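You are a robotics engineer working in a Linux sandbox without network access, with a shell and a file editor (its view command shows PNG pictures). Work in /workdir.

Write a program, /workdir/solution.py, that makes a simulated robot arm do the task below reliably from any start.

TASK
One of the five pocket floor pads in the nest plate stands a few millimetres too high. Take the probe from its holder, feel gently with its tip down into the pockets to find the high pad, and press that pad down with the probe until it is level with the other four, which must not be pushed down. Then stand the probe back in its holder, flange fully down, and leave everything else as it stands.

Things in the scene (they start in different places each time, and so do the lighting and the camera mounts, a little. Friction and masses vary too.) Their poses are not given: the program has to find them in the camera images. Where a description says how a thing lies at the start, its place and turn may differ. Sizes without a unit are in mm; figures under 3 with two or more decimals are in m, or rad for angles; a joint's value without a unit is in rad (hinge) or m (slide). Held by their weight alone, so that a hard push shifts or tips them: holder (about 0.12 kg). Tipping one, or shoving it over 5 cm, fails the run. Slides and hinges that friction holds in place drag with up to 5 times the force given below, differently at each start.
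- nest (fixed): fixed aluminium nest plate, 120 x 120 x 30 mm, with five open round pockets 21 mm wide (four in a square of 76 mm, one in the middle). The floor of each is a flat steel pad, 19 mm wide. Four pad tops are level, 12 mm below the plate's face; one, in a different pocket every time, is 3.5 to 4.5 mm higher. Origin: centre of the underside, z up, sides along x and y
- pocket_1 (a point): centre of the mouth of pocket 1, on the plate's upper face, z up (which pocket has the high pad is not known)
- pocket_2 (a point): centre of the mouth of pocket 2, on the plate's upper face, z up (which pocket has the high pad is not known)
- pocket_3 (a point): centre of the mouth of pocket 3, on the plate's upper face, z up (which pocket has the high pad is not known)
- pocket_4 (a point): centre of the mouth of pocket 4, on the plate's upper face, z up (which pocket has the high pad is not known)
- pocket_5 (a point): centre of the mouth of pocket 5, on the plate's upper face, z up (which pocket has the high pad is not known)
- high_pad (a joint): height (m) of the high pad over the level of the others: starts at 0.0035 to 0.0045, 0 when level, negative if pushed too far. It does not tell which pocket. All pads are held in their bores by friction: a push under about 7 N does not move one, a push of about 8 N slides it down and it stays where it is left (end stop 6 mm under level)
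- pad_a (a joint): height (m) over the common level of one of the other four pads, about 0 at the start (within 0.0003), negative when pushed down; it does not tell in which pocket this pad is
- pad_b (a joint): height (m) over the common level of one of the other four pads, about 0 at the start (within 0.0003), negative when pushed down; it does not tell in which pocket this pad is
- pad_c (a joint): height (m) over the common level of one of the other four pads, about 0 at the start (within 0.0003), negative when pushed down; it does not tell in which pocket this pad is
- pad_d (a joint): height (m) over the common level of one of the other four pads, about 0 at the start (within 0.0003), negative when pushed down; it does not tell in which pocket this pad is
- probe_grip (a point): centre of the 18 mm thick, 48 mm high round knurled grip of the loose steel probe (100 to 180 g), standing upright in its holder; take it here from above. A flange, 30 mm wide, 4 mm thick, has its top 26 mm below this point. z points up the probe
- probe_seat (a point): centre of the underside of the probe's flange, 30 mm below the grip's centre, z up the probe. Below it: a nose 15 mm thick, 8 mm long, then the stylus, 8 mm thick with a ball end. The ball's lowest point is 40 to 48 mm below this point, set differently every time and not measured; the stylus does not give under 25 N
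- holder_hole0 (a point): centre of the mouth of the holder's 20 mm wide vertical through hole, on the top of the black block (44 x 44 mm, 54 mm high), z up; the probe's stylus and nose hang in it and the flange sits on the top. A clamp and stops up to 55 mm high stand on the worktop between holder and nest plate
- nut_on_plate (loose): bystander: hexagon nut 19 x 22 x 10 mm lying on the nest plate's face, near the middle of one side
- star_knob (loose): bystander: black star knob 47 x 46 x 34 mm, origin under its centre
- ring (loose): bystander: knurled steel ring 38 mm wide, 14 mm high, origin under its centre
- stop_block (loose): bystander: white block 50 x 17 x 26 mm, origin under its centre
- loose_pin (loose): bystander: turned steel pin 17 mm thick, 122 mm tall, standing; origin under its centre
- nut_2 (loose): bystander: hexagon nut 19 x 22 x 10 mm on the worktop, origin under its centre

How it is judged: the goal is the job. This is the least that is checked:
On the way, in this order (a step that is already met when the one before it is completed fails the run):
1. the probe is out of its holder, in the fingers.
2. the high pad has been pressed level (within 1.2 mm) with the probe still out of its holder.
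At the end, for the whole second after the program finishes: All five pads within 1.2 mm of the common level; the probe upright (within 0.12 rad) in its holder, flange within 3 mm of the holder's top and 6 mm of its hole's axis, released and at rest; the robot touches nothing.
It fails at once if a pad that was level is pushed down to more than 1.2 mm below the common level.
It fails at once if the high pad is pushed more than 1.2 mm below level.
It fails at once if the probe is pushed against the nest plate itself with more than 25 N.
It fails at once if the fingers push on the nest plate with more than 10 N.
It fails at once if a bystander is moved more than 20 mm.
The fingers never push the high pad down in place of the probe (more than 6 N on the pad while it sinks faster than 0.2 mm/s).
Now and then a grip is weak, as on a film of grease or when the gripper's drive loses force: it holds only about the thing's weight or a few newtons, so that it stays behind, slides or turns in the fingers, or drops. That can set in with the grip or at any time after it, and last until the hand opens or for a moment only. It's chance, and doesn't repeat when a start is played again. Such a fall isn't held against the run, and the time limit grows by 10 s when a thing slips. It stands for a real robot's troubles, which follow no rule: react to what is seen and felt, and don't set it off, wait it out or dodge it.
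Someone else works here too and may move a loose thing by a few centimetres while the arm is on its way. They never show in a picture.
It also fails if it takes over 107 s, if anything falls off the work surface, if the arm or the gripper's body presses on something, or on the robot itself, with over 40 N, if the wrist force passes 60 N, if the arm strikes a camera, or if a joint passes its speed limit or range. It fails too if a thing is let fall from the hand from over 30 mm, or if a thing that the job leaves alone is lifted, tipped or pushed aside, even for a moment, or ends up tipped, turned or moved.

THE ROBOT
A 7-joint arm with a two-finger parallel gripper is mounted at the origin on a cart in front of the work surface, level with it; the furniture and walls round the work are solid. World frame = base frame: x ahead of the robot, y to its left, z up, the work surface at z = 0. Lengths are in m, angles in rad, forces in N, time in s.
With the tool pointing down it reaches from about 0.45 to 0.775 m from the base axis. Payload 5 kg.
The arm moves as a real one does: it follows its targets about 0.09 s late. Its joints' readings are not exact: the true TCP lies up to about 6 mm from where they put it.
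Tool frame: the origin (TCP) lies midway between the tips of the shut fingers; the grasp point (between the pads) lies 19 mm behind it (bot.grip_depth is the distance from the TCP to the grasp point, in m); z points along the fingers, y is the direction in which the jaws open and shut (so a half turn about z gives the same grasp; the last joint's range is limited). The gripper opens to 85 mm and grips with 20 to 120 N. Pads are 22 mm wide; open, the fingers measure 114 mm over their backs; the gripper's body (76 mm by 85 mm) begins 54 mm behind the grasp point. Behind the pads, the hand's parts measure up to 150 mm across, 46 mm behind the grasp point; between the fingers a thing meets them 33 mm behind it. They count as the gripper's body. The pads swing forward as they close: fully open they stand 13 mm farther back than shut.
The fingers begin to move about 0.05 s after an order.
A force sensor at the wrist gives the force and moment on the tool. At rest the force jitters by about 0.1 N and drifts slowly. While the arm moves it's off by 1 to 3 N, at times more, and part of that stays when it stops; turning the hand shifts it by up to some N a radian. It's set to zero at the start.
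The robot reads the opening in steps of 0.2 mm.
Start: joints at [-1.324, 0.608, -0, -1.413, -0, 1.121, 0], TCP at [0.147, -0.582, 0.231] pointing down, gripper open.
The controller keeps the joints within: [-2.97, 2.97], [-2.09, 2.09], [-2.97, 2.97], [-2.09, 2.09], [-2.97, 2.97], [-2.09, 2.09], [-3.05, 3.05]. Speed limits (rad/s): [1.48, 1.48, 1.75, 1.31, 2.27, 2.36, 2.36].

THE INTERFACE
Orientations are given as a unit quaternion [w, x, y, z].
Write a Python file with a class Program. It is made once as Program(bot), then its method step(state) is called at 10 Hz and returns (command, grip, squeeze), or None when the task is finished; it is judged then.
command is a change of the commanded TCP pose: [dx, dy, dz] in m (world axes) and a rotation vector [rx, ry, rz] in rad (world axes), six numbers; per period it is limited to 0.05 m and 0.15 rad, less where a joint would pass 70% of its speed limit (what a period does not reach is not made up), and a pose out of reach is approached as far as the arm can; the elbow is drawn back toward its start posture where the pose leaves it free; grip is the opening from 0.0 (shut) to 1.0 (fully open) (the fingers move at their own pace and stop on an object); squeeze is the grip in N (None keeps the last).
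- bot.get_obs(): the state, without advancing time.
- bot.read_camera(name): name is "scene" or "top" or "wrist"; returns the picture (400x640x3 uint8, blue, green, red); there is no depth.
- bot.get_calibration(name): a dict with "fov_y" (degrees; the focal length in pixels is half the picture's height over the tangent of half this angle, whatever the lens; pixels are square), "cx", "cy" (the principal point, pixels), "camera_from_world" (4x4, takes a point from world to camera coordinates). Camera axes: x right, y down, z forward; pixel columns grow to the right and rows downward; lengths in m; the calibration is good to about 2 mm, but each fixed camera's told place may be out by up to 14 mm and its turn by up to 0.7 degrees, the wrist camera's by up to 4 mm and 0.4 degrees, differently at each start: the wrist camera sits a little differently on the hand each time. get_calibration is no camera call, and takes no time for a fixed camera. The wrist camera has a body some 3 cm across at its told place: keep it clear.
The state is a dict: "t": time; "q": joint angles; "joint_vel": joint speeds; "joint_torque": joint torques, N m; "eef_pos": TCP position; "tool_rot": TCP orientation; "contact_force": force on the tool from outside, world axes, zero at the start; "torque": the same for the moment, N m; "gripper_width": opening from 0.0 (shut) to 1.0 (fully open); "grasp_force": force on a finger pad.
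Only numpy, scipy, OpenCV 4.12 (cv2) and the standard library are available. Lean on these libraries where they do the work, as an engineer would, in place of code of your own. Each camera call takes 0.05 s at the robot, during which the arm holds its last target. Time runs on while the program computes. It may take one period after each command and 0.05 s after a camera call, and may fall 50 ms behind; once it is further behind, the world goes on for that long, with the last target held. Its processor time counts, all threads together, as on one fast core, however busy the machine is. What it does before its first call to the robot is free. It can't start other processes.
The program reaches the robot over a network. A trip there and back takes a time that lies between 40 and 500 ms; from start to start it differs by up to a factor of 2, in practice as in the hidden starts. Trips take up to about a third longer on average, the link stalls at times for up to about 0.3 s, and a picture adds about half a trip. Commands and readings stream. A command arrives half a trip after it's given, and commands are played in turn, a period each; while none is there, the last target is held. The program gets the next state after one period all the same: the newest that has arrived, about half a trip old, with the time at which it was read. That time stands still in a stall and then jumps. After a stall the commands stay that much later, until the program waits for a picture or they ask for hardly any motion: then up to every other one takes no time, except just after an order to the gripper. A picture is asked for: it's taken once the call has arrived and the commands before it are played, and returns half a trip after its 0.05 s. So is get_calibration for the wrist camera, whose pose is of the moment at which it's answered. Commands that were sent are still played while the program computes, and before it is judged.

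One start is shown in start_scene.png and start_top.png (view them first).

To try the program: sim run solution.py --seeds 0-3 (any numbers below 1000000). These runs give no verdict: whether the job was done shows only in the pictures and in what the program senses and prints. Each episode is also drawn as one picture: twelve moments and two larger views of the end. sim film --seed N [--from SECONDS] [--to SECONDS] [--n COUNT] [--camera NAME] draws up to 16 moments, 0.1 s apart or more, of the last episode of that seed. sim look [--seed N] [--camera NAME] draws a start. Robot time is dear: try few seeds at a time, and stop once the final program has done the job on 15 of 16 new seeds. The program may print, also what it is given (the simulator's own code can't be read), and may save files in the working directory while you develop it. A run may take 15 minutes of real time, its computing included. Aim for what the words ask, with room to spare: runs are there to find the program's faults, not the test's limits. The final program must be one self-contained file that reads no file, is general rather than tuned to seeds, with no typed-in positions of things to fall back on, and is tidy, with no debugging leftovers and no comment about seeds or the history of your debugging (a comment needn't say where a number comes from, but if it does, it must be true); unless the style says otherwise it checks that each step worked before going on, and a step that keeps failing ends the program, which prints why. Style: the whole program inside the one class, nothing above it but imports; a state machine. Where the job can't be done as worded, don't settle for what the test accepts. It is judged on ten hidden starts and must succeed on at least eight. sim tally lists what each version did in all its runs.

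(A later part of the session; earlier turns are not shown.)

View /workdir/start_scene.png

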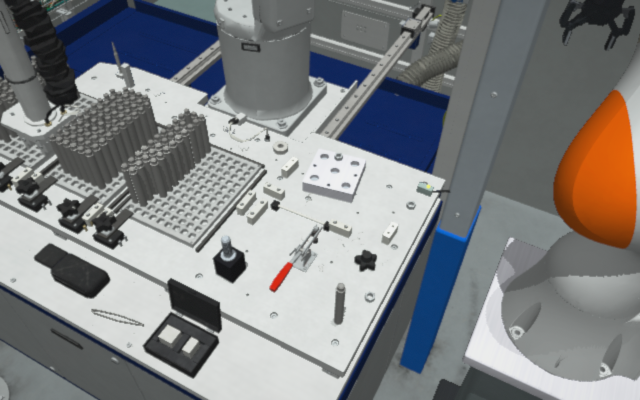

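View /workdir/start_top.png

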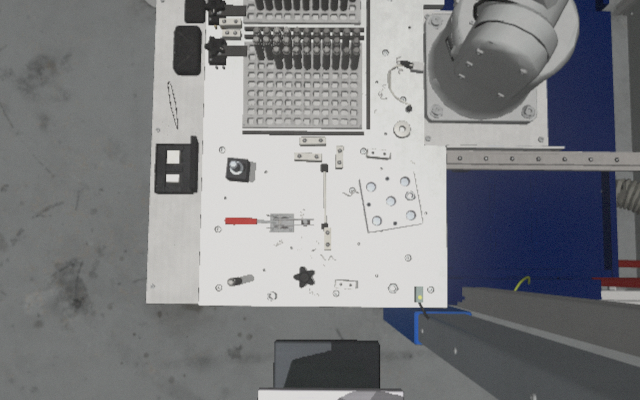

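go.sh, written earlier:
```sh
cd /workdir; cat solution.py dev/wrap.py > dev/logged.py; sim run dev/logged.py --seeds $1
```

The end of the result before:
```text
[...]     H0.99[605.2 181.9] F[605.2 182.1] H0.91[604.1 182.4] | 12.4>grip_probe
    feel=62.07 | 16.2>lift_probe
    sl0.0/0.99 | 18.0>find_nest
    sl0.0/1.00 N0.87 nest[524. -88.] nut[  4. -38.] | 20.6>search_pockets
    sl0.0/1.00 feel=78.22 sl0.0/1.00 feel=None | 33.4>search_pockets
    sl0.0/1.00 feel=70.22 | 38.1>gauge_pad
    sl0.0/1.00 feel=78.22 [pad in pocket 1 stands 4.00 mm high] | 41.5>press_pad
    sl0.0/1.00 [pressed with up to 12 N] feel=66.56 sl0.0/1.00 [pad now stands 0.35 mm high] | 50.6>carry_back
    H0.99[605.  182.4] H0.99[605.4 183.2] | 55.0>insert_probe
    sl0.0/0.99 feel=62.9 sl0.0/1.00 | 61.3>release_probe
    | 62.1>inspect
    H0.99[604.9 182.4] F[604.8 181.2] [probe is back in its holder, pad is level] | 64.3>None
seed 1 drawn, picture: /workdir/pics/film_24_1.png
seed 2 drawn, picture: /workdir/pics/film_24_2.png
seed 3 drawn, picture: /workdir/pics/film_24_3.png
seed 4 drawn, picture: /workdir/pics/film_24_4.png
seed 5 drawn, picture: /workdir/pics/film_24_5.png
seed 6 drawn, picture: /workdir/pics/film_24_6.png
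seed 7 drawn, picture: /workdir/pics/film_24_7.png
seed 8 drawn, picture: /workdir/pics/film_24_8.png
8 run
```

```bash
cd /workdir; cat > dev/clear.py <<'E'
import pickle,sys,numpy as np,glob
from scipy.spatial.transform import Rotation as R
def fk(q):
    p=np.array([0,0,.36]);r=R.from_euler('z',q[0])*R.from_euler('y',q[1]);e=p+r.apply([0,0,.42]);r=r*R.from_euler('z',q[2])*R.from_euler('y',-q[3]);w=e+r.apply([0,0,.4])
    r=r*R.from_euler('z',q[4])*R.from_euler('y',q[5]);return p,e,w,w+r.apply([0,0,.2993])
def dist(P):
    d=np.maximum(np.maximum([.232,-.32]-P[:,:2],P[:,:2]-[.304,-.207]),0);return np.linalg.norm(d,axis=1).min()
for n in sys.argv[1:]:
    L,_,_=pickle.load(open(n if '/' in n else 'dev/runs/r_%s.pk'%n,'rb'));o={}
    for st,t,ph in L:
        s,e,w,tc=fk(st['q']);u=np.linspace(0,1,20)[:,None]
        k='swing' if ph in('swing_in','survey') else 'work'
        d=[dist(a+u*(b-a)) for a,b in((s,e),(e,w),(w,tc))]
        o[k]=np.minimum(o.get(k,[9]*4),d+[-abs(st['joint_torque'][0])])
    print(n,{k:v.round(3) for k,v in o.items()})
for x,y in((.589,-.191),(.545,-.195),(.557,-.1836)): print(dist(np.linspace(0,1,200)[:,None]*[x,y]))
E
python3 dev/clear.py 1429 1514 1512 1544 1552 1564 1572; python3 dev/pl.py 1552 15 26 1 | awk '{print $1,$(NF-2),$NF}' | tr '\n' ';'; python3 dev/pl.py 1544 15.5 17.6; python3 dev/pl.py 1512 18 40 3
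```

```bash
cd /workdir; sim film --seed 1 --from 36 --to 38.9 --n 4 --camera top
```

```text
1429 {'swing': array([  0.13 ,   0.13 ,   0.131, -20.077]), 'work': array([ 0.113,  0.102,  0.187, -8.515])}
1514 {'swing': array([  0.143,   0.132,   0.132, -11.179]), 'work': array([ 0.139,  0.093,  0.15 , -4.837])}
1512 {'swing': array([  0.167,   0.132,   0.131, -13.057]), 'work': array([ 0.138,  0.108,  0.17 , -4.369])}
1544 {'swing': array([  0.141,   0.131,   0.131, -31.814]), 'work': array([ 0.117,  0.111,  0.204, -7.654])}
1552 {'swing': array([  0.145,   0.131,   0.131, -30.077]), 'work': array([ 0.127,  0.094,  0.195, -6.539])}
1564 {'swing': array([  0.125,   0.125,   0.131, -22.681]), 'work': array([ 0.131,  0.128,  0.254, -7.612])}
1572 {'swing': array([  0.141,   0.131,   0.131, -20.576]), 'work': array([ 0.161,  0.134,  0.193, -8.507])}
0.10314219647711542
0.09249404701718829
0.10142668766345243
15.07 24.1 0;15.17 24.1 0;15.27 23.5 0;15.37 15.7 97;15.47 15.7 97;15.57 15.7 97;15.67 17.3 16;15.77 17.5 15;15.87 17.5 15;15.97 18.0 2;16.07 31.8 0;16.17 34.1 0;16.27 34.1 0;16.37 33.5 0;16.47 24.1 0;16.57 24.1 0;16.67 24.1 0;16.77 24.1 0;16.87 24.1 0;16.97 24.1 0;17.05 24.1 0;17.05 24.1 0;17.27 24.1 0;17.37 24.1 0;17.47 24.1 0;17.57 24.1 0;17.67 24.1 0;17.77 24.1 0;17.87 24.1 0;17.97 24.1 1;18.07 24.1 4;18.17 24.1 6;18.27 24.1 9;18.37 24.1 6;18.47 24.1 0;18.57 24.1 0;18.67 20.4 0;18.77 15.7 97;18.87 15.7 97;18.97 16.7 43;19.07 17.1 25;19.17 17.1 25;19.27 17.1 25;19.37 20.8 0;19.47 33.7 0;19.57 34.1 0;19.67 34.1 0;19.77 30.4 0;19.87 24.1 0;19.97 24.1 0;20.07 24.1 0;20.17 24.1 0;20.27 24.1 0;20.37 24.1 0;20.47 24.1 0;20.57 24.1 0;20.67 24.1 0;20.77 24.1 0;20.87 24.1 0;20.97 24.1 0;21.07 24.1 0;21.17 24.1 0;21.27 24.1 0;21.37 24.1 2;21.47 24.1 6;21.57 24.1 9;21.67 24.1 6;21.77 24.1 0;21.87 24.1 0;21.97 20.4 0;22.07 15.7 97;22.17 15.7 97;22.27 16.9 40;22.37 17.5 12;22.47 17.5 12;22.57 17.5 12;22.67 21.0 0;22.77 33.7 0;22.87 34.1 0;22.97 34.1 0;23.07 30.4 0;23.17 24.1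 0;23.27 24.1 0;23.37 24.1 0;23.47 24.1 0;23.57 24.1 0;23.67 24.1 0;23.77 24.1 0;23.87 24.1 0;23.97 24.1 0;24.07 24.1 0;24.17 24.1 0;24.27 24.1 0;24.37 24.1 0;24.47 24.1 0;24.57 24.1 1;24.67 24.1 3;24.77 24.1 6;24.87 24.1 9;24.97 24.1 6;25.07 24.1 0;25.17 24.1 0;25.27 20.4 0;25.37 15.7 97;25.47 15.7 97;25.57 15.7 97;25.67 15.7 97;25.77 15.7 97;25.87 15.7 97;15.55 grip_pro [606.31 161.32  61.1 ] z 62.20 [-0.2 -0.4  0.1] w 24.1 g 0 
15.65 grip_pro [606.31 161.32  62.2 ] z 61.90 [-0.4 -0.5  2.5] w 24.1 g 1 
15.75 grip_pro [606.31 161.32  62.3 ] z 61.79 [-2.6 -1.   8.3] w 24.1 g 4 
15.85 grip_pro [606.31 161.32  62.3 ] z 61.69 [-3.5 -1.3 13.3] w 24.1 g 7 
15.95 grip_pro [606.31 161.32  62.3 ] z 61.74 [-3.9 -1.2 11.2] w 24.1 g 6 
16.05 grip_pro [606.31 161.32  62.3 ] z 62.12 [-0.3 -0.5 -0. ] w 24.1 g 0 
16.15 grip_pro [606.31 161.32  62.3 ] z 62.29 [-0.4 -0.8  0.2] w 24.1 g 0 
16.25 grip_pro [606.31 161.32  62.3 ] z 62.30 [-0.4 -0.7 -0.1] w 21.6 g 0 
16.35 grip_pro [606.31 161.32  62.3 ] z 62.53 [-1.6 -0.8  7.1] w 15.7 g 97 
16.45 grip_pro [606.31 161.32  62.3 ] z 62.54 [-1.5 -0.6  7. ] w 15.7 g 97 
16.55 grip_pro [606.31 161.32  62.3 ] z 62.53 [-0.2 -0.4  0.4] w 16.1 g 75 
16.65 grip_pro [606.31 161.32  64.  ] z 62.35 [ 0.1 -0.   1.1] w 17.5 g 12 
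16.75 grip_pro [606.31 161.32  64.  ] z 62.35 [-0.2 -0.2  1. ] w 17.5 g 11 
16.85 grip_pro [606.31 161.32  64.  ] z 62.35 [ 0.2 -0.2  0.8] w 17.5 g 11 
16.95 grip_pro [606.31 161.32  64.  ] z 62.56 [-0.3 -0.5 -0.3] w 20.0 g 0 
17.05 grip_pro [606.31 161.32  64.  ] z 63.73 [-0.1 -0.7  0.3] w 33.5 g 0 
17.15 grip_pro [606.31 161.32  64.  ] z 64.00 [ 0.  -0.8  0. ] w 34.1 g 0 
17.25 grip_pro [606.31 161.32  64.  ] z 64.00 [-0.3 -0.7  0.3] w 34.1 g 0 
17.35 grip_pro [606.31 161.32  64.  ] z 64.00 [-0.4 -0.6 -0.3] w 31.6 g 0 
17.45 grip_pro [606.31 161.32  64.  ] z 64.00 [-0.3 -0.7 -0.1] w 24.1 g 0 
17.55 grip_pro [606.31 161.32  64.  ] z 64.00 [-0.4 -0.5  0.1] w 24.1 g 0 
18.12 find_nes [580.35 230.53 140.  ] z 139.29 [ 1.5 -0.  -1. ] w 15.7 g 97 
18.73 find_nes [573.52 208.65 140.  ] z 139.94 [ 1.3  0.5 -1.3] w 15.7 g 97 
19.02 find_nes [559.45 163.5  140.  ] z 139.93 [ 1.1  1.  -0.9] w 17.5 g 14 
19.32 find_nes [540.1  101.44 140.  ] z 139.95 [ 1.4 -0.7 -0.5] w 17.5 g 14 
19.62 find_nes [518.19  31.18 140.  ] z 139.97 [ 1.5  0.2 -0.2] w 17.5 g 14 
19.93 find_nes [496.8  -37.41 140.  ] z 139.98 [ 1.4  0.3 -1.3] w 17.5 g 14 
20.23 find_nes [478.94 -94.71 140.  ] z 139.97 [ 2.   0.3 -1.3] w 17.5 g 14 
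20.52 find_nes [ 467.11 -132.65  140.  ] z 139.97 [ 0.9 -0.6 -1.2] w 17.5 g 14 
20.82 find_nes [ 462.97 -145.93  140.  ] z 139.97 [ 0.7 -0.7 -0.8] w 17.5 g 14 
21.12 search_p [ 465.5  -145.3   138.89] z 139.96 [ 0. -0. -1.] w 17.5 g 14 
21.80 search_p [ 497.68 -137.32  124.74] z 139.31 [-0.1  0.2 -0.6] w 17.5 g 14 
22.10 search_p [ 537.16 -127.53  107.39] z 127.87 [-0.1 -0.  -0.6] w 17.5 g 14 
22.40 search_p [ 546.99 -125.1   103.07] z 109.98 [ 2.2  0.1 -0.9] w 17.5 g 14 
23.01 search_p [ 546.99 -125.1    98.06] z 103.02 [ 0.7  0.  -1.3] w 17.5 g 14 
23.31 search_p [ 546.99 -125.1    88.57] z 99.53 [ 0.5  0.2 -0.8] w 17.5 g 14 
23.61 search_p [ 546.99 -125.1    88.57] z 89.29 [ 0.7 -0.1 -1.8] w 17.5 g 14 
23.91 search_p [ 546.99 -125.1    88.27] z 88.52 [ 0.5 -0.1 -1.1] w 17.5 g 14 
24.21 search_p [ 546.99 -125.1    87.57] z 88.37 [ 0.4 -0.3 -1.1] w 17.5 g 14 
24.51 search_p [ 546.99 -125.1    86.81] z 87.61 [ 0.6  0.4 -1.3] w 17.5 g 14 
24.81 search_p [ 546.99 -125.1    86.07] z 86.87 [ 0.8  0.2 -1. ] w 17.5 g 14 
25.11 search_p [ 546.99 -125.1    85.35] z 86.15 [ 0.9 -0.2 -1.1] w 17.5 g 14 
25.41 search_p [ 546.99 -125.1    84.64] z 85.44 [ 0.6  0.1 -1. ] w 17.5 g 14 
25.71 search_p [ 546.99 -125.1    83.92] z 84.72 [ 1.1  0.1 -1.3] w 17.5 g 14 
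26.01 search_p [ 546.99 -125.1    84.29] z 84.02 [0.5 0.5 0.7] w 17.5 g 14 
26.31 search_p [ 546.99 -125.1    98.63] z 83.92 [ 1.   0.1 -1.6] w 17.5 g 13 
26.61 search_p [ 538.59 -129.55  101.09] z 95.49 [ 0.9  0.1 -0.7] w 17.5 g 13 
26.91 search_p [ 530.2  -134.    101.09] z 101.04 [ 0.8  0.8 -1.1] w 17.5 g 13 
27.52 carry_ba [ 530.2  -134.    110.97] z 101.05 [ 0.8  0.  -0.7] w 17.5 g 14 
27.82 carry_ba [ 530.2  -134.    137.95] z 107.36 [ 0.8 -0.5 -1.2] w 17.5 g 14 
28.12 carry_ba [ 529.52 -126.94  140.6 ] z 134.05 [ 0.5  0.4 -0.9] w 17.5 g 14 
28.42 carry_ba [526.11 -91.47 140.6 ] z 140.56 [ 1.3 -0.7 -0.7] w 17.5 g 14 
28.72 carry_ba [520.41 -32.22 140.6 ] z 140.55 [ 0.4 -1.5 -1. ] w 17.5 g 14 
29.02 carry_ba [513.45  40.1  140.6 ] z 140.56 [ 0.9  0.2 -1.2] w 17.5 g 14 
29.32 carry_ba [506.49 112.43 140.6 ] z 140.58 [ 0.5 -1.6 -1.2] w 17.5 g 14 
29.62 carry_ba [500.79 171.68 140.6 ] z 140.57 [ 0.3  1.4 -1.5] w 17.5 g 14 
29.92 carry_ba [497.38 207.15 140.6 ] z 140.56 [ 0.6  0.3 -1.3] w 17.5 g 14 
30.22 carry_ba [496.7 214.2 140.6] z 140.55 [ 1.1  0.8 -1.4] w 17.5 g 14 
30.93 carry_ba [506.49 216.36 140.6 ] z 140.56 [ 0.7  0.4 -1.3] w 17.5 g 14 
31.23 carry_ba [545.79 225.02 140.6 ] z 140.59 [-0.3 -0.5 -1.1] w 17.5 g 14 
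31.52 carry_ba [577.83 232.08 140.6 ] z 140.59 [ 1.  -0.3 -1.2] w 17.5 g 14 
31.82 carry_ba [580.36 232.63 140.6 ] z 140.55 [ 1.9  0.  -0.9] w 17.5 g 14 
32.53 insert_p [580.36 232.63 139.75] z 140.54 [ 0.6 -0.1 -1.3] w 17.5 g 14 
33.14 insert_p [580.36 232.63 127.81] z 140.10 [ 0.5 -0.1 -0.9] w 17.5 g 14 
33.44 insert_p [580.36 232.63 106.63] z 130.51 [ 0.8 -0.3 -0.8] w 17.5 g 14 
33.74 insert_p [580.36 232.63  85.46] z 110.49 [ 0.8  0.6 -0.7] w 17.5 g 14 
34.04 insert_p [580.36 232.63  73.52] z 88.78 [ 0.9  0.  -2. ] w 17.5 g 14 
34.34 insert_p [580.36 232.63  72.67] z 75.04 [ 0.7 -0.1 -1.6] w 17.5 g 14 
34.64 insert_p [580.36 232.63  72.67] z 72.61 [ 0.5  0.1 -1.4] w 17.5 g 14 
34.94 insert_p [580.36 232.63  71.61] z 72.61 [ 0.3 -0.1 -1.1] w 17.5 g 14 
35.24 insert_p [580.36 232.63  70.72] z 71.72 [ 0.6 -0.1 -1.3] w 17.5 g 14 
35.54 insert_p [580.36 232.63  69.87] z 70.87 [ 0.6 -0.  -1.2] w 17.5 g 14 
35.84 insert_p [580.36 232.63  69.03] z 70.03 [ 0.4  0.1 -1.1] w 17.5 g 14 
36.14 insert_p [580.36 232.63  68.15] z 69.15 [ 0.8  0.3 -1. ] w 17.5 g 14 
36.44 insert_p [580.36 232.63  67.27] z 68.27 [ 0.8  0.3 -1.1] w 17.5 g 14 
36.74 insert_p [580.36 232.63  66.38] z 67.38 [ 0.8 -0.2 -1.4] w 17.5 g 14 
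37.04 insert_p [580.36 232.63  65.5 ] z 66.50 [ 1.   0.3 -1.5] w 17.5 g 14 
37.34 insert_p [580.36 232.63  64.63] z 65.63 [ 0.8  0.1 -1.4] w 17.5 g 14 
37.64 insert_p [580.36 232.63  63.75] z 64.75 [ 1.1  0.2 -1.5] w 17.5 g 14 
37.94 insert_p [580.36 232.63  62.88] z 63.88 [ 0.8 -0.1 -1.6] w 17.5 g 14 
38.24 insert_p [580.36 232.63  63.36] z 63.06 [ 0.3 -0.6  1.3] w 17.5 g 14 
38.54 release_ [580.36 232.63  63.16] z 62.75 [ 0.9 -0.1 -1.5] w 17.5 g 14 
39.16 release_ [580.36 232.63  63.16] z 63.15 [0.7 0.1 0.1] w 28.4 g 0 
39.46 grip_pro [580.36 232.63  64.07] z 63.16 [ 0.9 -0.2  0.1] w 40.0 g 0 
39.76 grip_pro [580.36 232.63  64.07] z 64.04 [ 0.9  0.2 -0. ] w 30.4 g 0
```

```text
picture: /workdir/pics/part_1_1.png
```

View /workdir/pics/part_1_1.png

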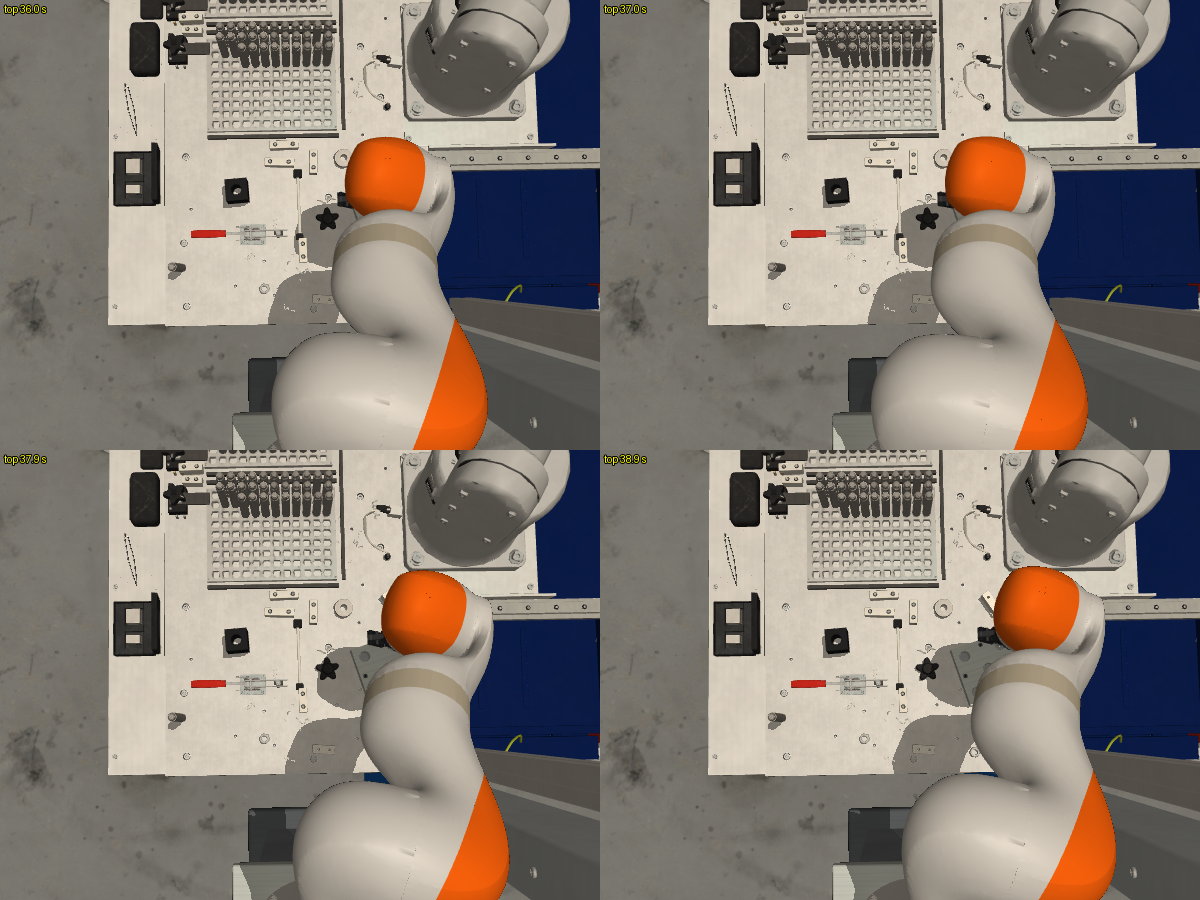

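```bash
cd /workdir; cat > dev/hand.py <<'E'
import pickle,sys,cv2,numpy as np
L,pics,_=pickle.load(open('dev/runs/r_%s.pk'%sys.argv[1],'rb'));a,b=float(sys.argv[2]),float(sys.argv[3]);out=[]
for n,im,_,st,ph,m in pics:
    if n=='wrist' and a<=st['t']<=b:
        c=cv2.resize(np.uint8(255*(im[170:360,305:405]/255)**.6),None,fx=3,fy=3,interpolation=cv2.INTER_CUBIC)
        for y in range(0,570,60): cv2.line(c,(0,y),(300,y),(0,0,255),1)
        cv2.putText(c,'%.1f %s g%.0f'%(st['t'],ph[:6],st['grasp_force']),(2,15),0,.5,(0,255,255),1);out.append(c)
out=out[:18]
while len(out)%6: out.append(out[0]*0)
cv2.imwrite('dev/m.png',np.vstack([np.hstack(out[i:i+6]) for i in range(0,len(out),6)]))
E
python3 dev/hand.py 1512 16 45
cat > dev/t4.py <<'E'
import pickle,sys,cv2,numpy as np,glob,time
sys.path.insert(0,'.');from solution import Program
np.set_printoptions(precision=1,suppress=True)
for f in sorted(glob.glob('dev/runs/*.pk')):
    L,pics,w=pickle.load(open(f,'rb'));P=Program(None);n,im,_,st,ph,m=pics[1];v=P.make_view(im,w,m)
    print(f,end=' ')
    for g in ([0,0,0],[-.003,0,-.003],[.003,0,.003],[-.003,0,.003],[.003,0,-.003]):
        x,q=P.fit(v,P.finger_edges,g,[.002]*3,(3,1.5,.8));print(x*1e3,round(q,2),end=' ')
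    print()
E
python3 dev/t4.py
```

View /workdir/dev/m.png

```text
dev/runs/r_1429.pk [-4.4  1.3 -2.9] 0.47 [-4.3  1.3 -2.9] 0.47 [-4.3  1.3 -2.9] 0.47 [-4.4  1.3 -2.9] 0.47 [-4.3  1.3 -3. ] 0.47 
dev/runs/r_1512.pk [-1.5  0.1  1.5] 0.43 [-1.4  0.1  1.5] 0.43 [-1.5  0.1  1.5] 0.43 [-1.4  0.2  1.5] 0.43 [-1.4  0.1  1.5] 0.43 
dev/runs/r_1514.pk [-0.9 -0.2  0.9] 0.34 [-1.5  0.1 -3.4] 0.41 [-0.9 -0.2  0.9] 0.34 [-0.9 -0.2  0.8] 0.34 [-0.8 -0.2  0.8] 0.34 
dev/runs/r_1544.pk [ 0.7  1.  -0. ] 0.54 [0.7 1.  0. ] 0.54 [ 0.8  0.9 -0.1] 0.54 [ 0.7  0.9 -0. ] 0.54 [ 0.7  1.  -0. ] 0.54 
dev/runs/r_1552.pk [-2.1  1.3 -4.9] 0.53 [-2.   1.3 -4.9] 0.53 [-2.1  1.2 -4.9] 0.53 [-2.1  1.3 -4.8] 0.53 [-2.1  1.3 -4.9] 0.53 
dev/runs/r_1564.pk [-1.2 -1.3  0.4] 0.36 [-2.  -1.  -3.2] 0.51 [-1.2 -1.3  0.3] 0.36 [-1.2 -1.3  0.3] 0.36 [-1.2 -1.3  0.4] 0.36 
dev/runs/r_1572.pk [-3.  -1.4 -2.7] 0.56 [-3.1 -1.4 -2.7] 0.56 [-3.  -1.4 -2.7] 0.56 [-3.  -1.4 -2.7] 0.56 [-3.  -1.4 -2.7] 0.56
```

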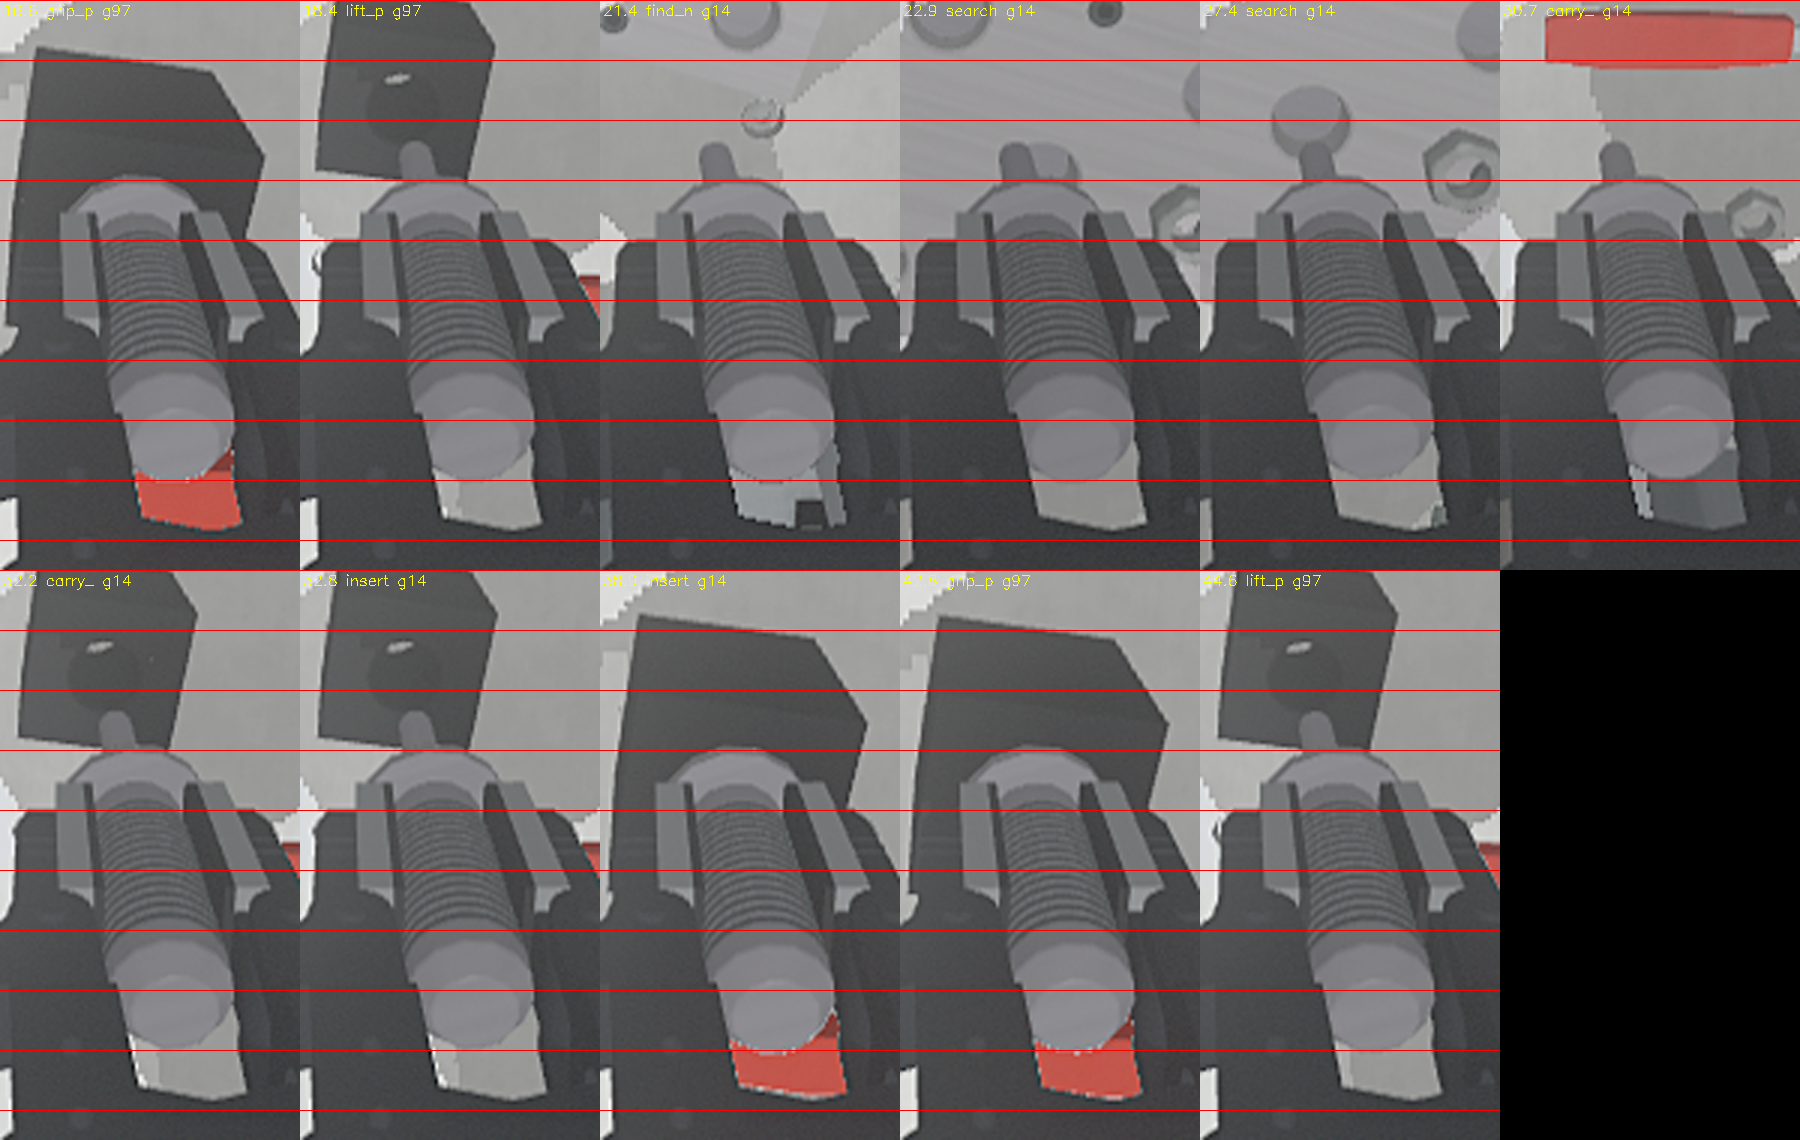

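```bash
cd /workdir; PYTHONPATH=dev python3 - <<'E'
from ed import Ed
rep=Ed()
rep('''    The hand points straight down with the camera on its far side (+x), and all
    heights are TCP heights as the joints tell them. Units: m, rad, N, s.
''','''    The hand points down with the camera on its far side (+x). At the nest it
    leans about the probe's ball, so that the elbow stays clear of the cell's
    corner post. Positions are those of the TCP of the upright hand with the
    ball in the same place, as the joints tell them. Units: m, rad, N, s.
''')
rep.between("    TOOL_STIFFNESS =","    class Trouble",'''    TOOL_STIFFNESS = 25e3       # N/m, from the joint readings to the probe's tip
    TOTAL_STIFFNESS = 20e3      # N/m, from the commanded pose to the probe's tip
    TCP_TO_BALL = np.array([0.0, 0.0, 0.045])
    WRIST_TO_BALL = 0.345

    # Cell
    BENCH = ((0.38, -0.34), (0.44, 0.68))   # corner and size of the area searched
    MIN_AZIMUTH = -0.235        # of the wrist; further right the elbow nears the post
    FOLDED = (0.18, 0.48)       # radius and height at which the hand passes the post

    # Working values
    TRAVEL_Z = 0.140
    HOP_HEIGHT = 0.017          # of the tip over the face, to clear the nut
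    TOUCH_FORCE = 1.8
    BUMP_FORCE = 12.0
    PRESS_LIMIT = 50.0
    LEVEL_TOLERANCE = 0.00045
    SHIFT_TOLERANCE = 0.00055   # of the probe in the fingers, before it is gauged anew
    MAX_SLIDE = 0.006           # of the probe in the fingers, before it is gripped anew
    MAX_TRIES = 6

''')
rep('''        self.sent = None ''','''        self.lean = 0.0                 # wanted lean of the hand toward +y
        self.sent = None ''')
rep.between("        self.nest_yaw = None  ","    # ------",'''        self.nest_yaw = None            # known once the wrist camera has seen the nest
        self.nest_lean = 0.0
        self.nut = None                 # x, y

        self.seat_z = None              # fingertips on the flange of the seated probe
        self.holding = False
        self.knurl = None               # the grip's look just after it was taken
        self.slide = 0.0                # how far it has slid out of the fingers since
        self.askew = False              # it no longer looks as it did
        self.shifts = 0                 # how often it has moved in this grip

        self.face_z = None              # probe's tip on the plate's face
        self.face_slide = None          # the slide at which face_z holds; None if out of date
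        self.unfelt = list(range(len(self.POCKETS)))
        self.high = None                # index of the pocket with the high pad
        self.pad_z = None               # probe's tip on the high pad
        self.presses = 0
        self.levelled = False

''')
rep.between("    def command(self)","    def enter",'''    def command(self):
        rotation = Rotation.from_euler("xzx", [np.pi, self.yaw, -self.lean])
        position = self.target - self.TCP_TO_BALL - rotation.apply(self.TCP_TO_BALL)
        (last_position, last_rotation), self.sent = self.sent, (position, rotation)
        return np.r_[position - last_position, (rotation * last_rotation.inv()).as_rotvec()]

''')
rep.between("        goal = self.viewpoint(self.holder, self","        for start, end, duration",'''        goal = self.viewpoint(self.holder)
        folded_radius, folded_z = self.FOLDED
        legs = np.array([(np.hypot(x, y), azimuth, z, self.yaw),
                         (folded_radius, azimuth, folded_z, 0.0),
                         (folded_radius, 0.6, folded_z, 0.0),
                         (np.hypot(*goal), np.arctan2(goal[1], goal[0]), self.TRAVEL_Z, 0.0)])
''')
rep("(2.6, 1.5, 3.4)","(2.6, 1.8, 3.4)")
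rep.between("        shift, score = self.fit(","        if score < 0.15",'''        fits = [self.fit(self.in_tool_frame(view), self.finger_edges, [0.0, 0.0, z],
                         [0.002] * 3, (3.0, 1.5, 0.8)) for z in (-0.006, -0.003, 0.0, 0.003)]
        shift, score = max(fits, key=lambda fit: fit[1])
''')
rep('''np.abs(shift).max() > 0.008''','''np.abs(shift).max() > 0.009''')
rep.between('''        yield from self.move([*probe, self.FLANGE_Z + 0.009]''',"    def state_inspect",'''        yield from self.move([*probe, self.FLANGE_Z + 0.009], 0.10, remedy="approach_probe")
        return "touch_flange"

    def state_touch_flange(self):
        """Sets the fingertips on the flange, so that it takes the pressing load."""
        self.opening = 0.024
        yield from self.wait(3)
        touch = yield from self.feel(self.FLANGE_Z - 0.009, 0.004, 0.0011)
        if touch is None:
            raise self.Trouble("flange not felt under the fingertips", "approach_probe")
        self.seat_z = touch
        return "grip_probe"

    def state_grip_probe(self):
        yield from self.move([*self.target[:2], self.seat_z + 0.0003], 0.03)
        self.opening = 0.0
        yield from self.wait(5)
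        self.knurl = self.knurl_profile((yield from self.wrist_view()))
        yield
        if not 0.013 < self.width() < 0.021:
            raise self.Trouble("the fingers did not close on the grip", "approach_probe")
        if not self.grip_is_firm():
            raise self.Trouble("the grip is weak", "release_probe")
        self.holding, self.slide, self.shifts = True, 0.0, 0
        self.face_slide = None
        return "lift_probe"

    def state_lift_probe(self):
        yield from self.move([*self.target[:2], self.TRAVEL_Z], 0.10)
        self.measure_slide((yield from self.wrist_view()))
        if self.askew or self.slide > 0.002 or not self.grip_is_firm():
            raise self.Trouble("the grip did not hold on lifting", "insert_probe")
        return "find_nest" if self.nest_yaw is None else "resume"

    def state_find_nest(self):
        """Locates the pockets, and the nut between them, with the wrist camera."""
        x, y = self.viewpoint(self.nest + [0.03, 0.0])
        yield from self.rise(self.TRAVEL_Z)
        yield from self.move([x, max(y, x * np.tan(self.MIN_AZIMUTH)), self.TRAVEL_Z], lean=0.0)
        view = yield from self.check_probe()
        score, centre, yaw = self.search_nest(view, self.nest - 0.1, (0.2, 0.2))
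        if score < 0.6:
            raise self.Trouble("nest not found in the wrist picture", "find_nest")
        pose, _ = self.fit(view, self.pocket_edges, [*centre, self.FACE_Z, yaw],
                           [0.001, 0.001, 0.002, 0.02])
        self.nest, self.nest_yaw = pose[:2], pose[3]
        self.nut = self.find_nut(view, pose[2])
        x, y = self.pockets().T
        beyond = np.max(x * np.tan(self.MIN_AZIMUTH) - y)
        self.nest_lean = np.arcsin(max(beyond, 0.0) / self.WRIST_TO_BALL)
        return "resume"

    def state_resume(self):
        """Takes up the work at the nest where it stands."""
        yield from ()
        return "search_pockets" if self.high is None else "gauge_pad"

    def state_search_pockets(self):
        """Feels into one pocket after another, to a depth that only the high pad reaches."""
        if not self.unfelt:
            self.unfelt = list(range(len(self.POCKETS)))
            self.face_slide = None
            raise self.Trouble("no high pad felt in any pocket", "search_pockets")
        if self.face_slide is None:
            yield from self.touch_face(self.unfelt[0])
        touch = yield from self.touch_pad(self.unfelt[0], self.POCKET_DEPTH - 0.002)
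        if touch is None:
            self.unfelt.pop(0)
            return "search_pockets"
        self.high, self.pad_z = self.unfelt.pop(0), touch
        return "gauge_pad"

    def state_gauge_pad(self):
        """Measures the pad against the face right beside its pocket."""
        if self.face_slide is None:
            self.pad_z = None
        else:
            yield from self.check_probe()
        yield from self.touch_face(self.high)
        if self.pad_z is None:
            self.pad_z = yield from self.touch_pad(self.high, self.POCKET_DEPTH + 0.001)
        if self.pad_z is None or not (self.presses or 0.0025 < self.excess() < 0.0055):
            self.high = None
            raise self.Trouble("the pad's height is not that of the high pad", "search_pockets")
        return "press_pad"

    def state_press_pad(self):
        """Presses, unloads and measures again until the pad is level."""
        level = self.face_z - self.POCKET_DEPTH
        bottom = None
        while True:
            self.report(f"pad in pocket {self.high} stands {1000 * self.excess():.2f} mm high")
            if self.excess() < self.LEVEL_TOLERANCE or self.presses == self.MAX_TRIES:
                break
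            yield from self.hover(self.pockets()[self.high], self.pad_z + 0.0007)
            self.presses += 1
            bottom = yield from self.press(level, None if bottom is None else bottom - self.excess())
            yield from self.move([*self.target[:2], level + 0.0012], 0.02)
            self.pad_z = yield from self.feel(level - 0.0008, 0.001, 0.00035)
            yield from self.move([*self.target[:2], self.target[2] + 0.0005], 0.02)
            yield from self.check_probe()
            if self.pad_z is None:
                raise self.Trouble("the pad is not felt after pressing", "gauge_pad")
        if abs(self.excess()) > 2 * self.LEVEL_TOLERANCE:
            raise self.Trouble("the pad does not come level", None)
        self.levelled = True
        return "carry_back"

    def state_carry_back(self):
        """Brings the probe over the holder, wherever that stands now."""
        yield from self.rise(self.TRAVEL_Z + self.slide)
        yield from self.look_at_holder()
        yield from self.move([*self.holder, self.target[2]])
        yield from self.confirm_holder("carry_back")
        return "insert_probe"

    def state_insert_probe(self):
        """Lowers the probe until its flange is felt to sit on the holder."""
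        self.measure_slide((yield from self.wrist_view()))
        reach = self.STYLUS_RANGE[1] if self.askew else self.NOSE_LENGTH
        entry = min(self.seat_z + self.slide + reach + 0.0025, self.target[2])
        yield from self.move([*self.target[:2], entry], 0.08, remedy="carry_back")
        touch = yield from self.feel(self.seat_z - 0.004, 0.004, 0.0011)
        self.measure_slide((yield from self.wrist_view()))
        if touch is None or touch > self.seat_z + self.slide + self.NOSE_LENGTH / 2:
            raise self.Trouble("the probe does not seat in the holder", "carry_back")
        return "release_probe"

    def state_release_probe(self):
        self.holding = False
        self.opening = 0.036
        for _ in range(15):
            yield
            if self.width() > 0.030:
                return "inspect" if self.levelled or self.given_up else "grip_probe"
        raise self.Trouble("the fingers do not open", "release_probe")

''')
rep.between("    def tool_pose","    def ease",'''    def grip_is_firm(self):
        return self.state["grasp_force"] > 0.7 * self.SQUEEZE

    @staticmethod
    def tool_pose(state):
        pose = np.eye(4)
        pose[:3, :3] = Rotation.from_quat(np.roll(state["tool_rot"], -1)).as_matrix()
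        pose[:3, 3] = state["eef_pos"]
        return pose

    def position(self):
        return self.tool_pose(self.state)[:3] @ [*self.TCP_TO_BALL, 1.0] + self.TCP_TO_BALL

    def adopt_pose(self):
        """Takes the pose that the resting arm reads as the one commanded so far."""
        pose = self.tool_pose(self.state)
        self.target = self.position()
        self.sent = pose[:3, 3], Rotation.from_matrix(pose[:3, :3])

''')
rep('''            self.adopt_pose()
        if self.holding''','''            self.adopt_pose()
            self.yaw = self.sent[1].as_euler("xyz")[2]
        if self.holding''')
rep('''        goal, yaw = self.target, self.yaw
        self.adopt_pose()
        self.yaw = yaw
''','''        goal = self.target
        self.adopt_pose()
''')
rep('self.state["eef_pos"] - self.target','self.position() - self.target')
rep.between("    def move(","    def rise",'''    def move(self, goal, speed=0.25, lean=None, remedy=None):
        """Moves in a straight line; with a remedy given, it backs off from a bump."""
        start, way = self.target.copy(), np.asarray(goal) - self.target
        start_lean, turn = self.lean, 0.0 if lean is None else lean - self.lean
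        length = np.linalg.norm(way)
        if length < 1e-5 and turn == 0.0:
            return
        rest = self.state["contact_force"]
        duration = max(np.pi / 2 * length / speed, np.pi * np.sqrt(length / 1.2), 5 * abs(turn))
        for share in self.ease(duration):
            if remedy and np.linalg.norm(self.state["contact_force"] - rest) > self.BUMP_FORCE:
                self.target = self.position() + [0.0, 0.0, 0.003]
                yield from self.wait(3)
                raise self.Trouble("bumped into something", remedy)
            self.target, self.lean = start + share * way, start_lean + share * turn
            yield

''')
rep("lead, threshold=TOUCH_FORCE)","lead)")
rep("force > threshold","force > self.TOUCH_FORCE")
rep('self.state["eef_pos"][2], self','self.position()[2], self')
rep.between("    def excess_bound","    # ---------------------------------------------------------------- cameras",'''    def face_range(self):
        """Lowest and highest place at which the tip may meet the face."""
        if self.face_z is None:
            stylus = np.array(self.STYLUS_RANGE) + [-0.003, 0.002]
            return self.seat_z + self.FACE_Z - self.HOLDER_Z + stylus + self.slide
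        if self.face_slide is None:
            return self.face_z + np.array([-self.MAX_SLIDE - 0.002, self.slide + 0.0025])
        return self.face_z + np.array([-0.002, 0.0015])

    def hover(self, xy, z):
        """Takes the tip over the nut to xy and, if the probe has not moved, down to z."""
        xy = xy + [0.0, self.slide * np.sin(self.nest_lean)]
        if np.linalg.norm(self.target[:2] - xy) > 0.001:
            yield from self.rise(self.face_range()[1] + self.HOP_HEIGHT)
            yield from self.move([*xy, self.target[2]], lean=self.nest_lean)
            yield from self.check_probe()
        yield from self.move([*xy, z], 0.06, remedy="carry_back")

    def touch_face(self, pocket):
        """Finds the height of the face on a spot beside a pocket, away from the nut."""
        ways = self.POCKETS[1:] if pocket == 0 else np.outer([-1, 1], self.POCKETS[pocket])
        ways = ways / np.linalg.norm(ways[0])
        spots = self.pockets()[pocket] + 0.019 * self.turned(ways, self.nest_yaw)
        spot = max(spots, key=lambda s: min(np.linalg.norm(s - self.nut), 0.022))
        yield from self.hover(spot, self.face_range()[1] + 0.003)
        low, high = self.face_range()
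        yield from self.move([*self.target[:2], high], 0.03)
        self.face_z = yield from self.feel(low, 0.003, 0.0008)
        if self.face_z is None:
            self.face_slide = None
            raise self.Trouble("the plate's face is not felt", "find_nest")
        self.measure_slide((yield from self.wrist_view()))
        self.face_slide = self.slide

    def touch_pad(self, pocket, depth):
        """Feels gently down into a pocket, as far as the given depth below the face."""
        yield from self.hover(self.pockets()[pocket], self.face_z - 0.0063)
        return (yield from self.feel(self.face_z - depth, 0.0016, 0.00045))

    def press(self, level, bottom):
        """Pushes down to `bottom`, or else past `level` by the arm's give under the load."""
        zero = yield from self.tare()
        held = 0
        while held < 4:
            force = self.state["contact_force"][2] - zero
            if force > self.PRESS_LIMIT:
                raise self.Trouble("the pad does not give way", None)
            goal = level - force / self.TOTAL_STIFFNESS if bottom is None else bottom
            descent = np.clip(self.target[2] - goal, 0.0, 0.0015 * self.PERIOD)
            held = held + 1 if descent < 2e-5 else 0
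            self.target[2] -= descent
            yield
        return self.target[2]

''')
rep("def viewpoint(self, xy, offset=None)","def viewpoint(self, xy)")
rep('''        """Locates the holder from straight above and returns that view."""
        for _ in range(self.MAX_TRIES):
            yield from self.move([*self.viewpoint(self.holder), self.target[2]])
''','''        """Locates the holder from above and returns that view."""
        for _ in range(self.MAX_TRIES):
            place = self.viewpoint(self.holder)
            if self.holding:    # the stylus hangs low: keep it near the holder
                place = (place + self.holder) / 2
            yield from self.move([*place, self.target[2]], lean=0.0)
''')
rep.between("    def check_probe","    # ------",'''    def check_probe(self):
        """Checks that the probe has not moved in the fingers, and returns the view."""
        view = yield from self.wrist_view()
        self.measure_slide(view)
        if self.askew or self.slide > self.MAX_SLIDE:
            raise self.Trouble("the probe has slipped in the fingers", "carry_back")
        if self.face_slide is not None and abs(self.slide - self.face_slide) > self.SHIFT_TOLERANCE:
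            self.face_slide = None
            self.shifts += 1
            raise self.Trouble("the probe has shifted in the fingers",
                               "resume" if self.shifts < 3 else "carry_back")
        return view

''')
s=rep.s
i=s.index("    def measure_slide")
s=s[:i]+'''    def measure_slide(self, view):
        """Compares the grip's knurl with its first look to see how far the probe has slid."""
        now, count = self.knurl_profile(view), len(self.knurl)
        shifts = np.arange(-20, 300)
        scores = [np.corrcoef(now[max(shift, 0):count + min(shift, 0)],
                              self.knurl[max(-shift, 0):count - max(shift, 0)])[0, 1]
                  for shift in shifts]
        self.slide = 0.0001 * shifts[np.argmax(scores)]
        self.askew = max(scores) < 0.6
        self.slide_score = max(scores)
'''
open('solution.py','w').write(s)
w=Ed('dev/wrap.py')
w("r=super().measure_slide(v);s.P('sl%.1f/%.2f'%(r*1e3,s.slide_score));return r","""super().measure_slide(v);q=getattr(s,'slide_score',1)
        if abs(s.slide)>.00015 or q<.95 or s.askew: s.P('sl%.1f/%.2f'%(s.slide*1e3,q))
    def press(s,*a):
        n=len(s.L);r=yield from super().press(*a);F=[l[0]['contact_force'][2] for l in s.L[n:]];s.P('press%.0fN lean%.2f'%(max(F)-F[0],s.lean));return r""")
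w("        if r is None or len(s.out)>0 and s.out[-1].startswith('\\n'):","        if r is None or len(' '.join(s.out))>140:")
E
rm dev/runs/*; sh dev/go.sh 1,2,7,9;  python3 dev/clear.py dev/runs/*
```

```text
seed 1: ran (72.8 s, 0.82 s of it while the program computed)
  peaks (forces smoothed over 0.04 s; joint_speed as a share of its limit): {'wrist_N': 23.14, 'joint_speed': 0.7}
  printed:
    /workdir/dev/runs/r_1757.pk
    N0.90 | 0.0>swing_in | 8.3>calibrate cam[-3.6 -2.6 -2.3]/0.45 cam[-3.6 -2.6 -2.3]/0.45 cam[-3.6 -2.6 -2.3]/0.45 cam[-3.6 -2.7 -2.4]/0.45 | 9.3>approach_probe
    H0.99[598.9 137.9] H0.98[598.8 137.7] F[599.3 137.5] H0.86[599.8 138.2] | 13.8>touch_flange feel=54.15 | 18.4>grip_probe | 19.6>lift_probe | 21.2>find_nest
    N0.89 nest[ 537. -166.] nut[  2. -37.] | 23.4>resume | 23.4>search_pockets feel=78.53 feel=None | 34.2>search_pockets feel=None | 39.5>search_pockets
    feel=70.16 | 44.2>gauge_pad feel=78.27 | 48.3>press_pad [pad in pocket 2 stands 3.89 mm high] press12N lean0.27 feel=66.51 [pad in pocket 2 stands 0.24 mm high] | 57.3>carry_back
    H0.99[599.2 138. ] H0.96[599.2 138.1] | 62.1>insert_probe feel=55.08 | 68.1>release_probe | 68.7>inspect H0.99[599.2 137.6] F[599.4 138. ] [probe is back in its holder, pad is level] | 71.0>None
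seed 2: ran (76.84 s, 0.7 s of it while the program computed)
  peaks (forces smoothed over 0.04 s; joint_speed as a share of its limit): {'wrist_N': 17.2, 'joint_speed': 0.7}
  printed:
    /workdir/dev/runs/r_1755.pk
    N0.93 | 0.0>swing_in | 8.4>calibrate cam[-5.1  0.6 -1.8]/0.54 cam[-5.   0.6 -1.8]/0.54 cam[-5.   0.6 -1.8]/0.54 cam[-5.1  0.6 -1.8]/0.54 | 9.6>approach_probe
    H0.99[649.9 200.1] F[649.3 199.8] H0.91[650.3 201. ] | 13.1>touch_flange feel=53.64 | 18.4>grip_probe | 19.6>lift_probe | 21.2>find_nest N0.90 nest[ 516. -148.] nut[  3. -39.] | 24.0>resume | 24.0>search_pockets
    feel=75.65 feel=None | 36.3>search_pockets feel=None | 42.1>search_pockets feel=67.4 | 46.9>gauge_pad feel=75.58 | 51.1>press_pad [pad in pocket 2 stands 3.83 mm high]
    press12N lean0.19 feel=63.8 [pad in pocket 2 stands 0.22 mm high] | 60.1>carry_back H1.00[649.5 200.3] H0.97[649.6 200.8] | 65.5>insert_probe feel=54.43
    | 72.0>release_probe | 72.7>inspect H1.00[649.8 199.7] F[650.  199.3] [probe is back in its holder, pad is level] | 75.0>None
seed 7: ran (76.38 s, 0.71 s of it while the program computed)
  peaks (forces smoothed over 0.04 s; joint_speed as a share of its limit): {'wrist_N': 18.15, 'joint_speed': 0.7}
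  printed:
    /workdir/dev/runs/r_1759.pk
    N0.84 | 0.0>swing_in | 8.3>calibrate cam[-1.8 -1.  -3.4]/0.52 cam[-1.9 -1.  -3.3]/0.52 cam[-1.9 -1.  -3.3]/0.52 cam[-1.8 -1.  -3.4]/0.52 | 9.5>approach_probe
    H0.99[647.  133.7] F[647.  133.6] H0.89[647.6 134. ] | 13.1>touch_flange feel=53.81 | 18.3>grip_probe | 19.5>lift_probe | 21.1>find_nest N0.91 nest[ 589. -107.] nut[ -0. -39.] | 23.3>resume | 23.3>search_pockets
    feel=77.38 feel=None | 33.6>search_pockets feel=None | 38.8>search_pockets feel=None | 44.5>search_pockets feel=69.69 | 48.7>gauge_pad feel=77.64
    | 52.6>press_pad [pad in pocket 3 stands 4.05 mm high] press13N lean0.02 feel=65.76 [pad in pocket 3 stands 0.12 mm high] | 61.7>carry_back H1.00[647.3 133.7]
    H0.97[647.1 133.7] | 66.0>insert_probe feel=54.53 | 71.8>release_probe | 72.3>inspect H0.99[647.2 133.4] F[647.8 133.6] [probe is back in its holder, pad is level] | 74.6>None
seed 9: ran (91.21 s, 0.66 s of it while the program computed)
  peaks (forces smoothed over 0.04 s; joint_speed as a share of its limit): {'wrist_N': 17.04, 'joint_speed': 0.7}
  printed:
    /workdir/dev/runs/r_1760.pk
    N0.82 | 0.0>swing_in | 8.4>calibrate cam[-2.   1.6 -2.8]/0.44 cam[-2.   1.6 -2.8]/0.44 cam[-2.   1.6 -2.8]/0.44 cam[-2.   1.6 -2.8]/0.44 | 9.9>approach_probe
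    H0.99[620.4 184.9] F[619.8 184.5] H0.87[620.8 185.8] | 13.5>touch_flange feel=53.85 | 19.3>grip_probe | 20.6>lift_probe | 22.2>find_nest N0.92 nest[ 564. -143.] nut[  1. -40.] | 24.9>resume | 24.9>search_pockets
    feel=76.99 sl0.1/0.94 feel=None | 37.1>search_pockets feel=None | 43.2>search_pockets feel=None | 49.4>search_pockets sl0.1/0.92 feel=None | 55.7>search_pockets
    sl0.1/0.95 feel=69.62 | 60.1>gauge_pad feel=77.25 sl0.1/0.91 | 64.5>press_pad [pad in pocket 4 stands 4.36 mm high] press12N lean0.17 feel=65.35
    sl0.0/0.92 [pad in pocket 4 stands 0.10 mm high] | 74.3>carry_back H0.99[620.  184.9] H0.97[620.2 185.2] | 79.1>insert_probe feel=54.57 | 86.1>release_probe
    | 86.9>inspect H0.99[620.1 184.5] F[620.5 184.4] [probe is back in its holder, pad is level] | 89.2>None
seed 1 drawn, picture: /workdir/pics/film_28_1.png
seed 2 drawn, picture: /workdir/pics/film_28_2.png
seed 7 drawn, picture: /workdir/pics/film_28_7.png
seed 9 drawn, picture: /workdir/pics/film_28_9.png
4 run
dev/runs/r_1755.pk {'swing': array([  0.173,   0.132,   0.132, -16.375]), 'work': array([ 0.285,  0.193,  0.193, -6.89 ])}
dev/runs/r_1757.pk {'swing': array([  0.173,   0.131,   0.131, -27.273]), 'work': array([  0.288,   0.194,   0.195, -11.05 ])}
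dev/runs/r_1759.pk {'swing': array([  0.173,   0.131,   0.131, -20.106]), 'work': array([ 0.271,  0.235,  0.25 , -7.492])}
dev/runs/r_1760.pk {'swing': array([  0.173,   0.132,   0.131, -23.473]), 'work': array([ 0.282,  0.225,  0.231, -9.081])}
0.10314219647711542
0.09249404701718829
0.10142668766345243
```

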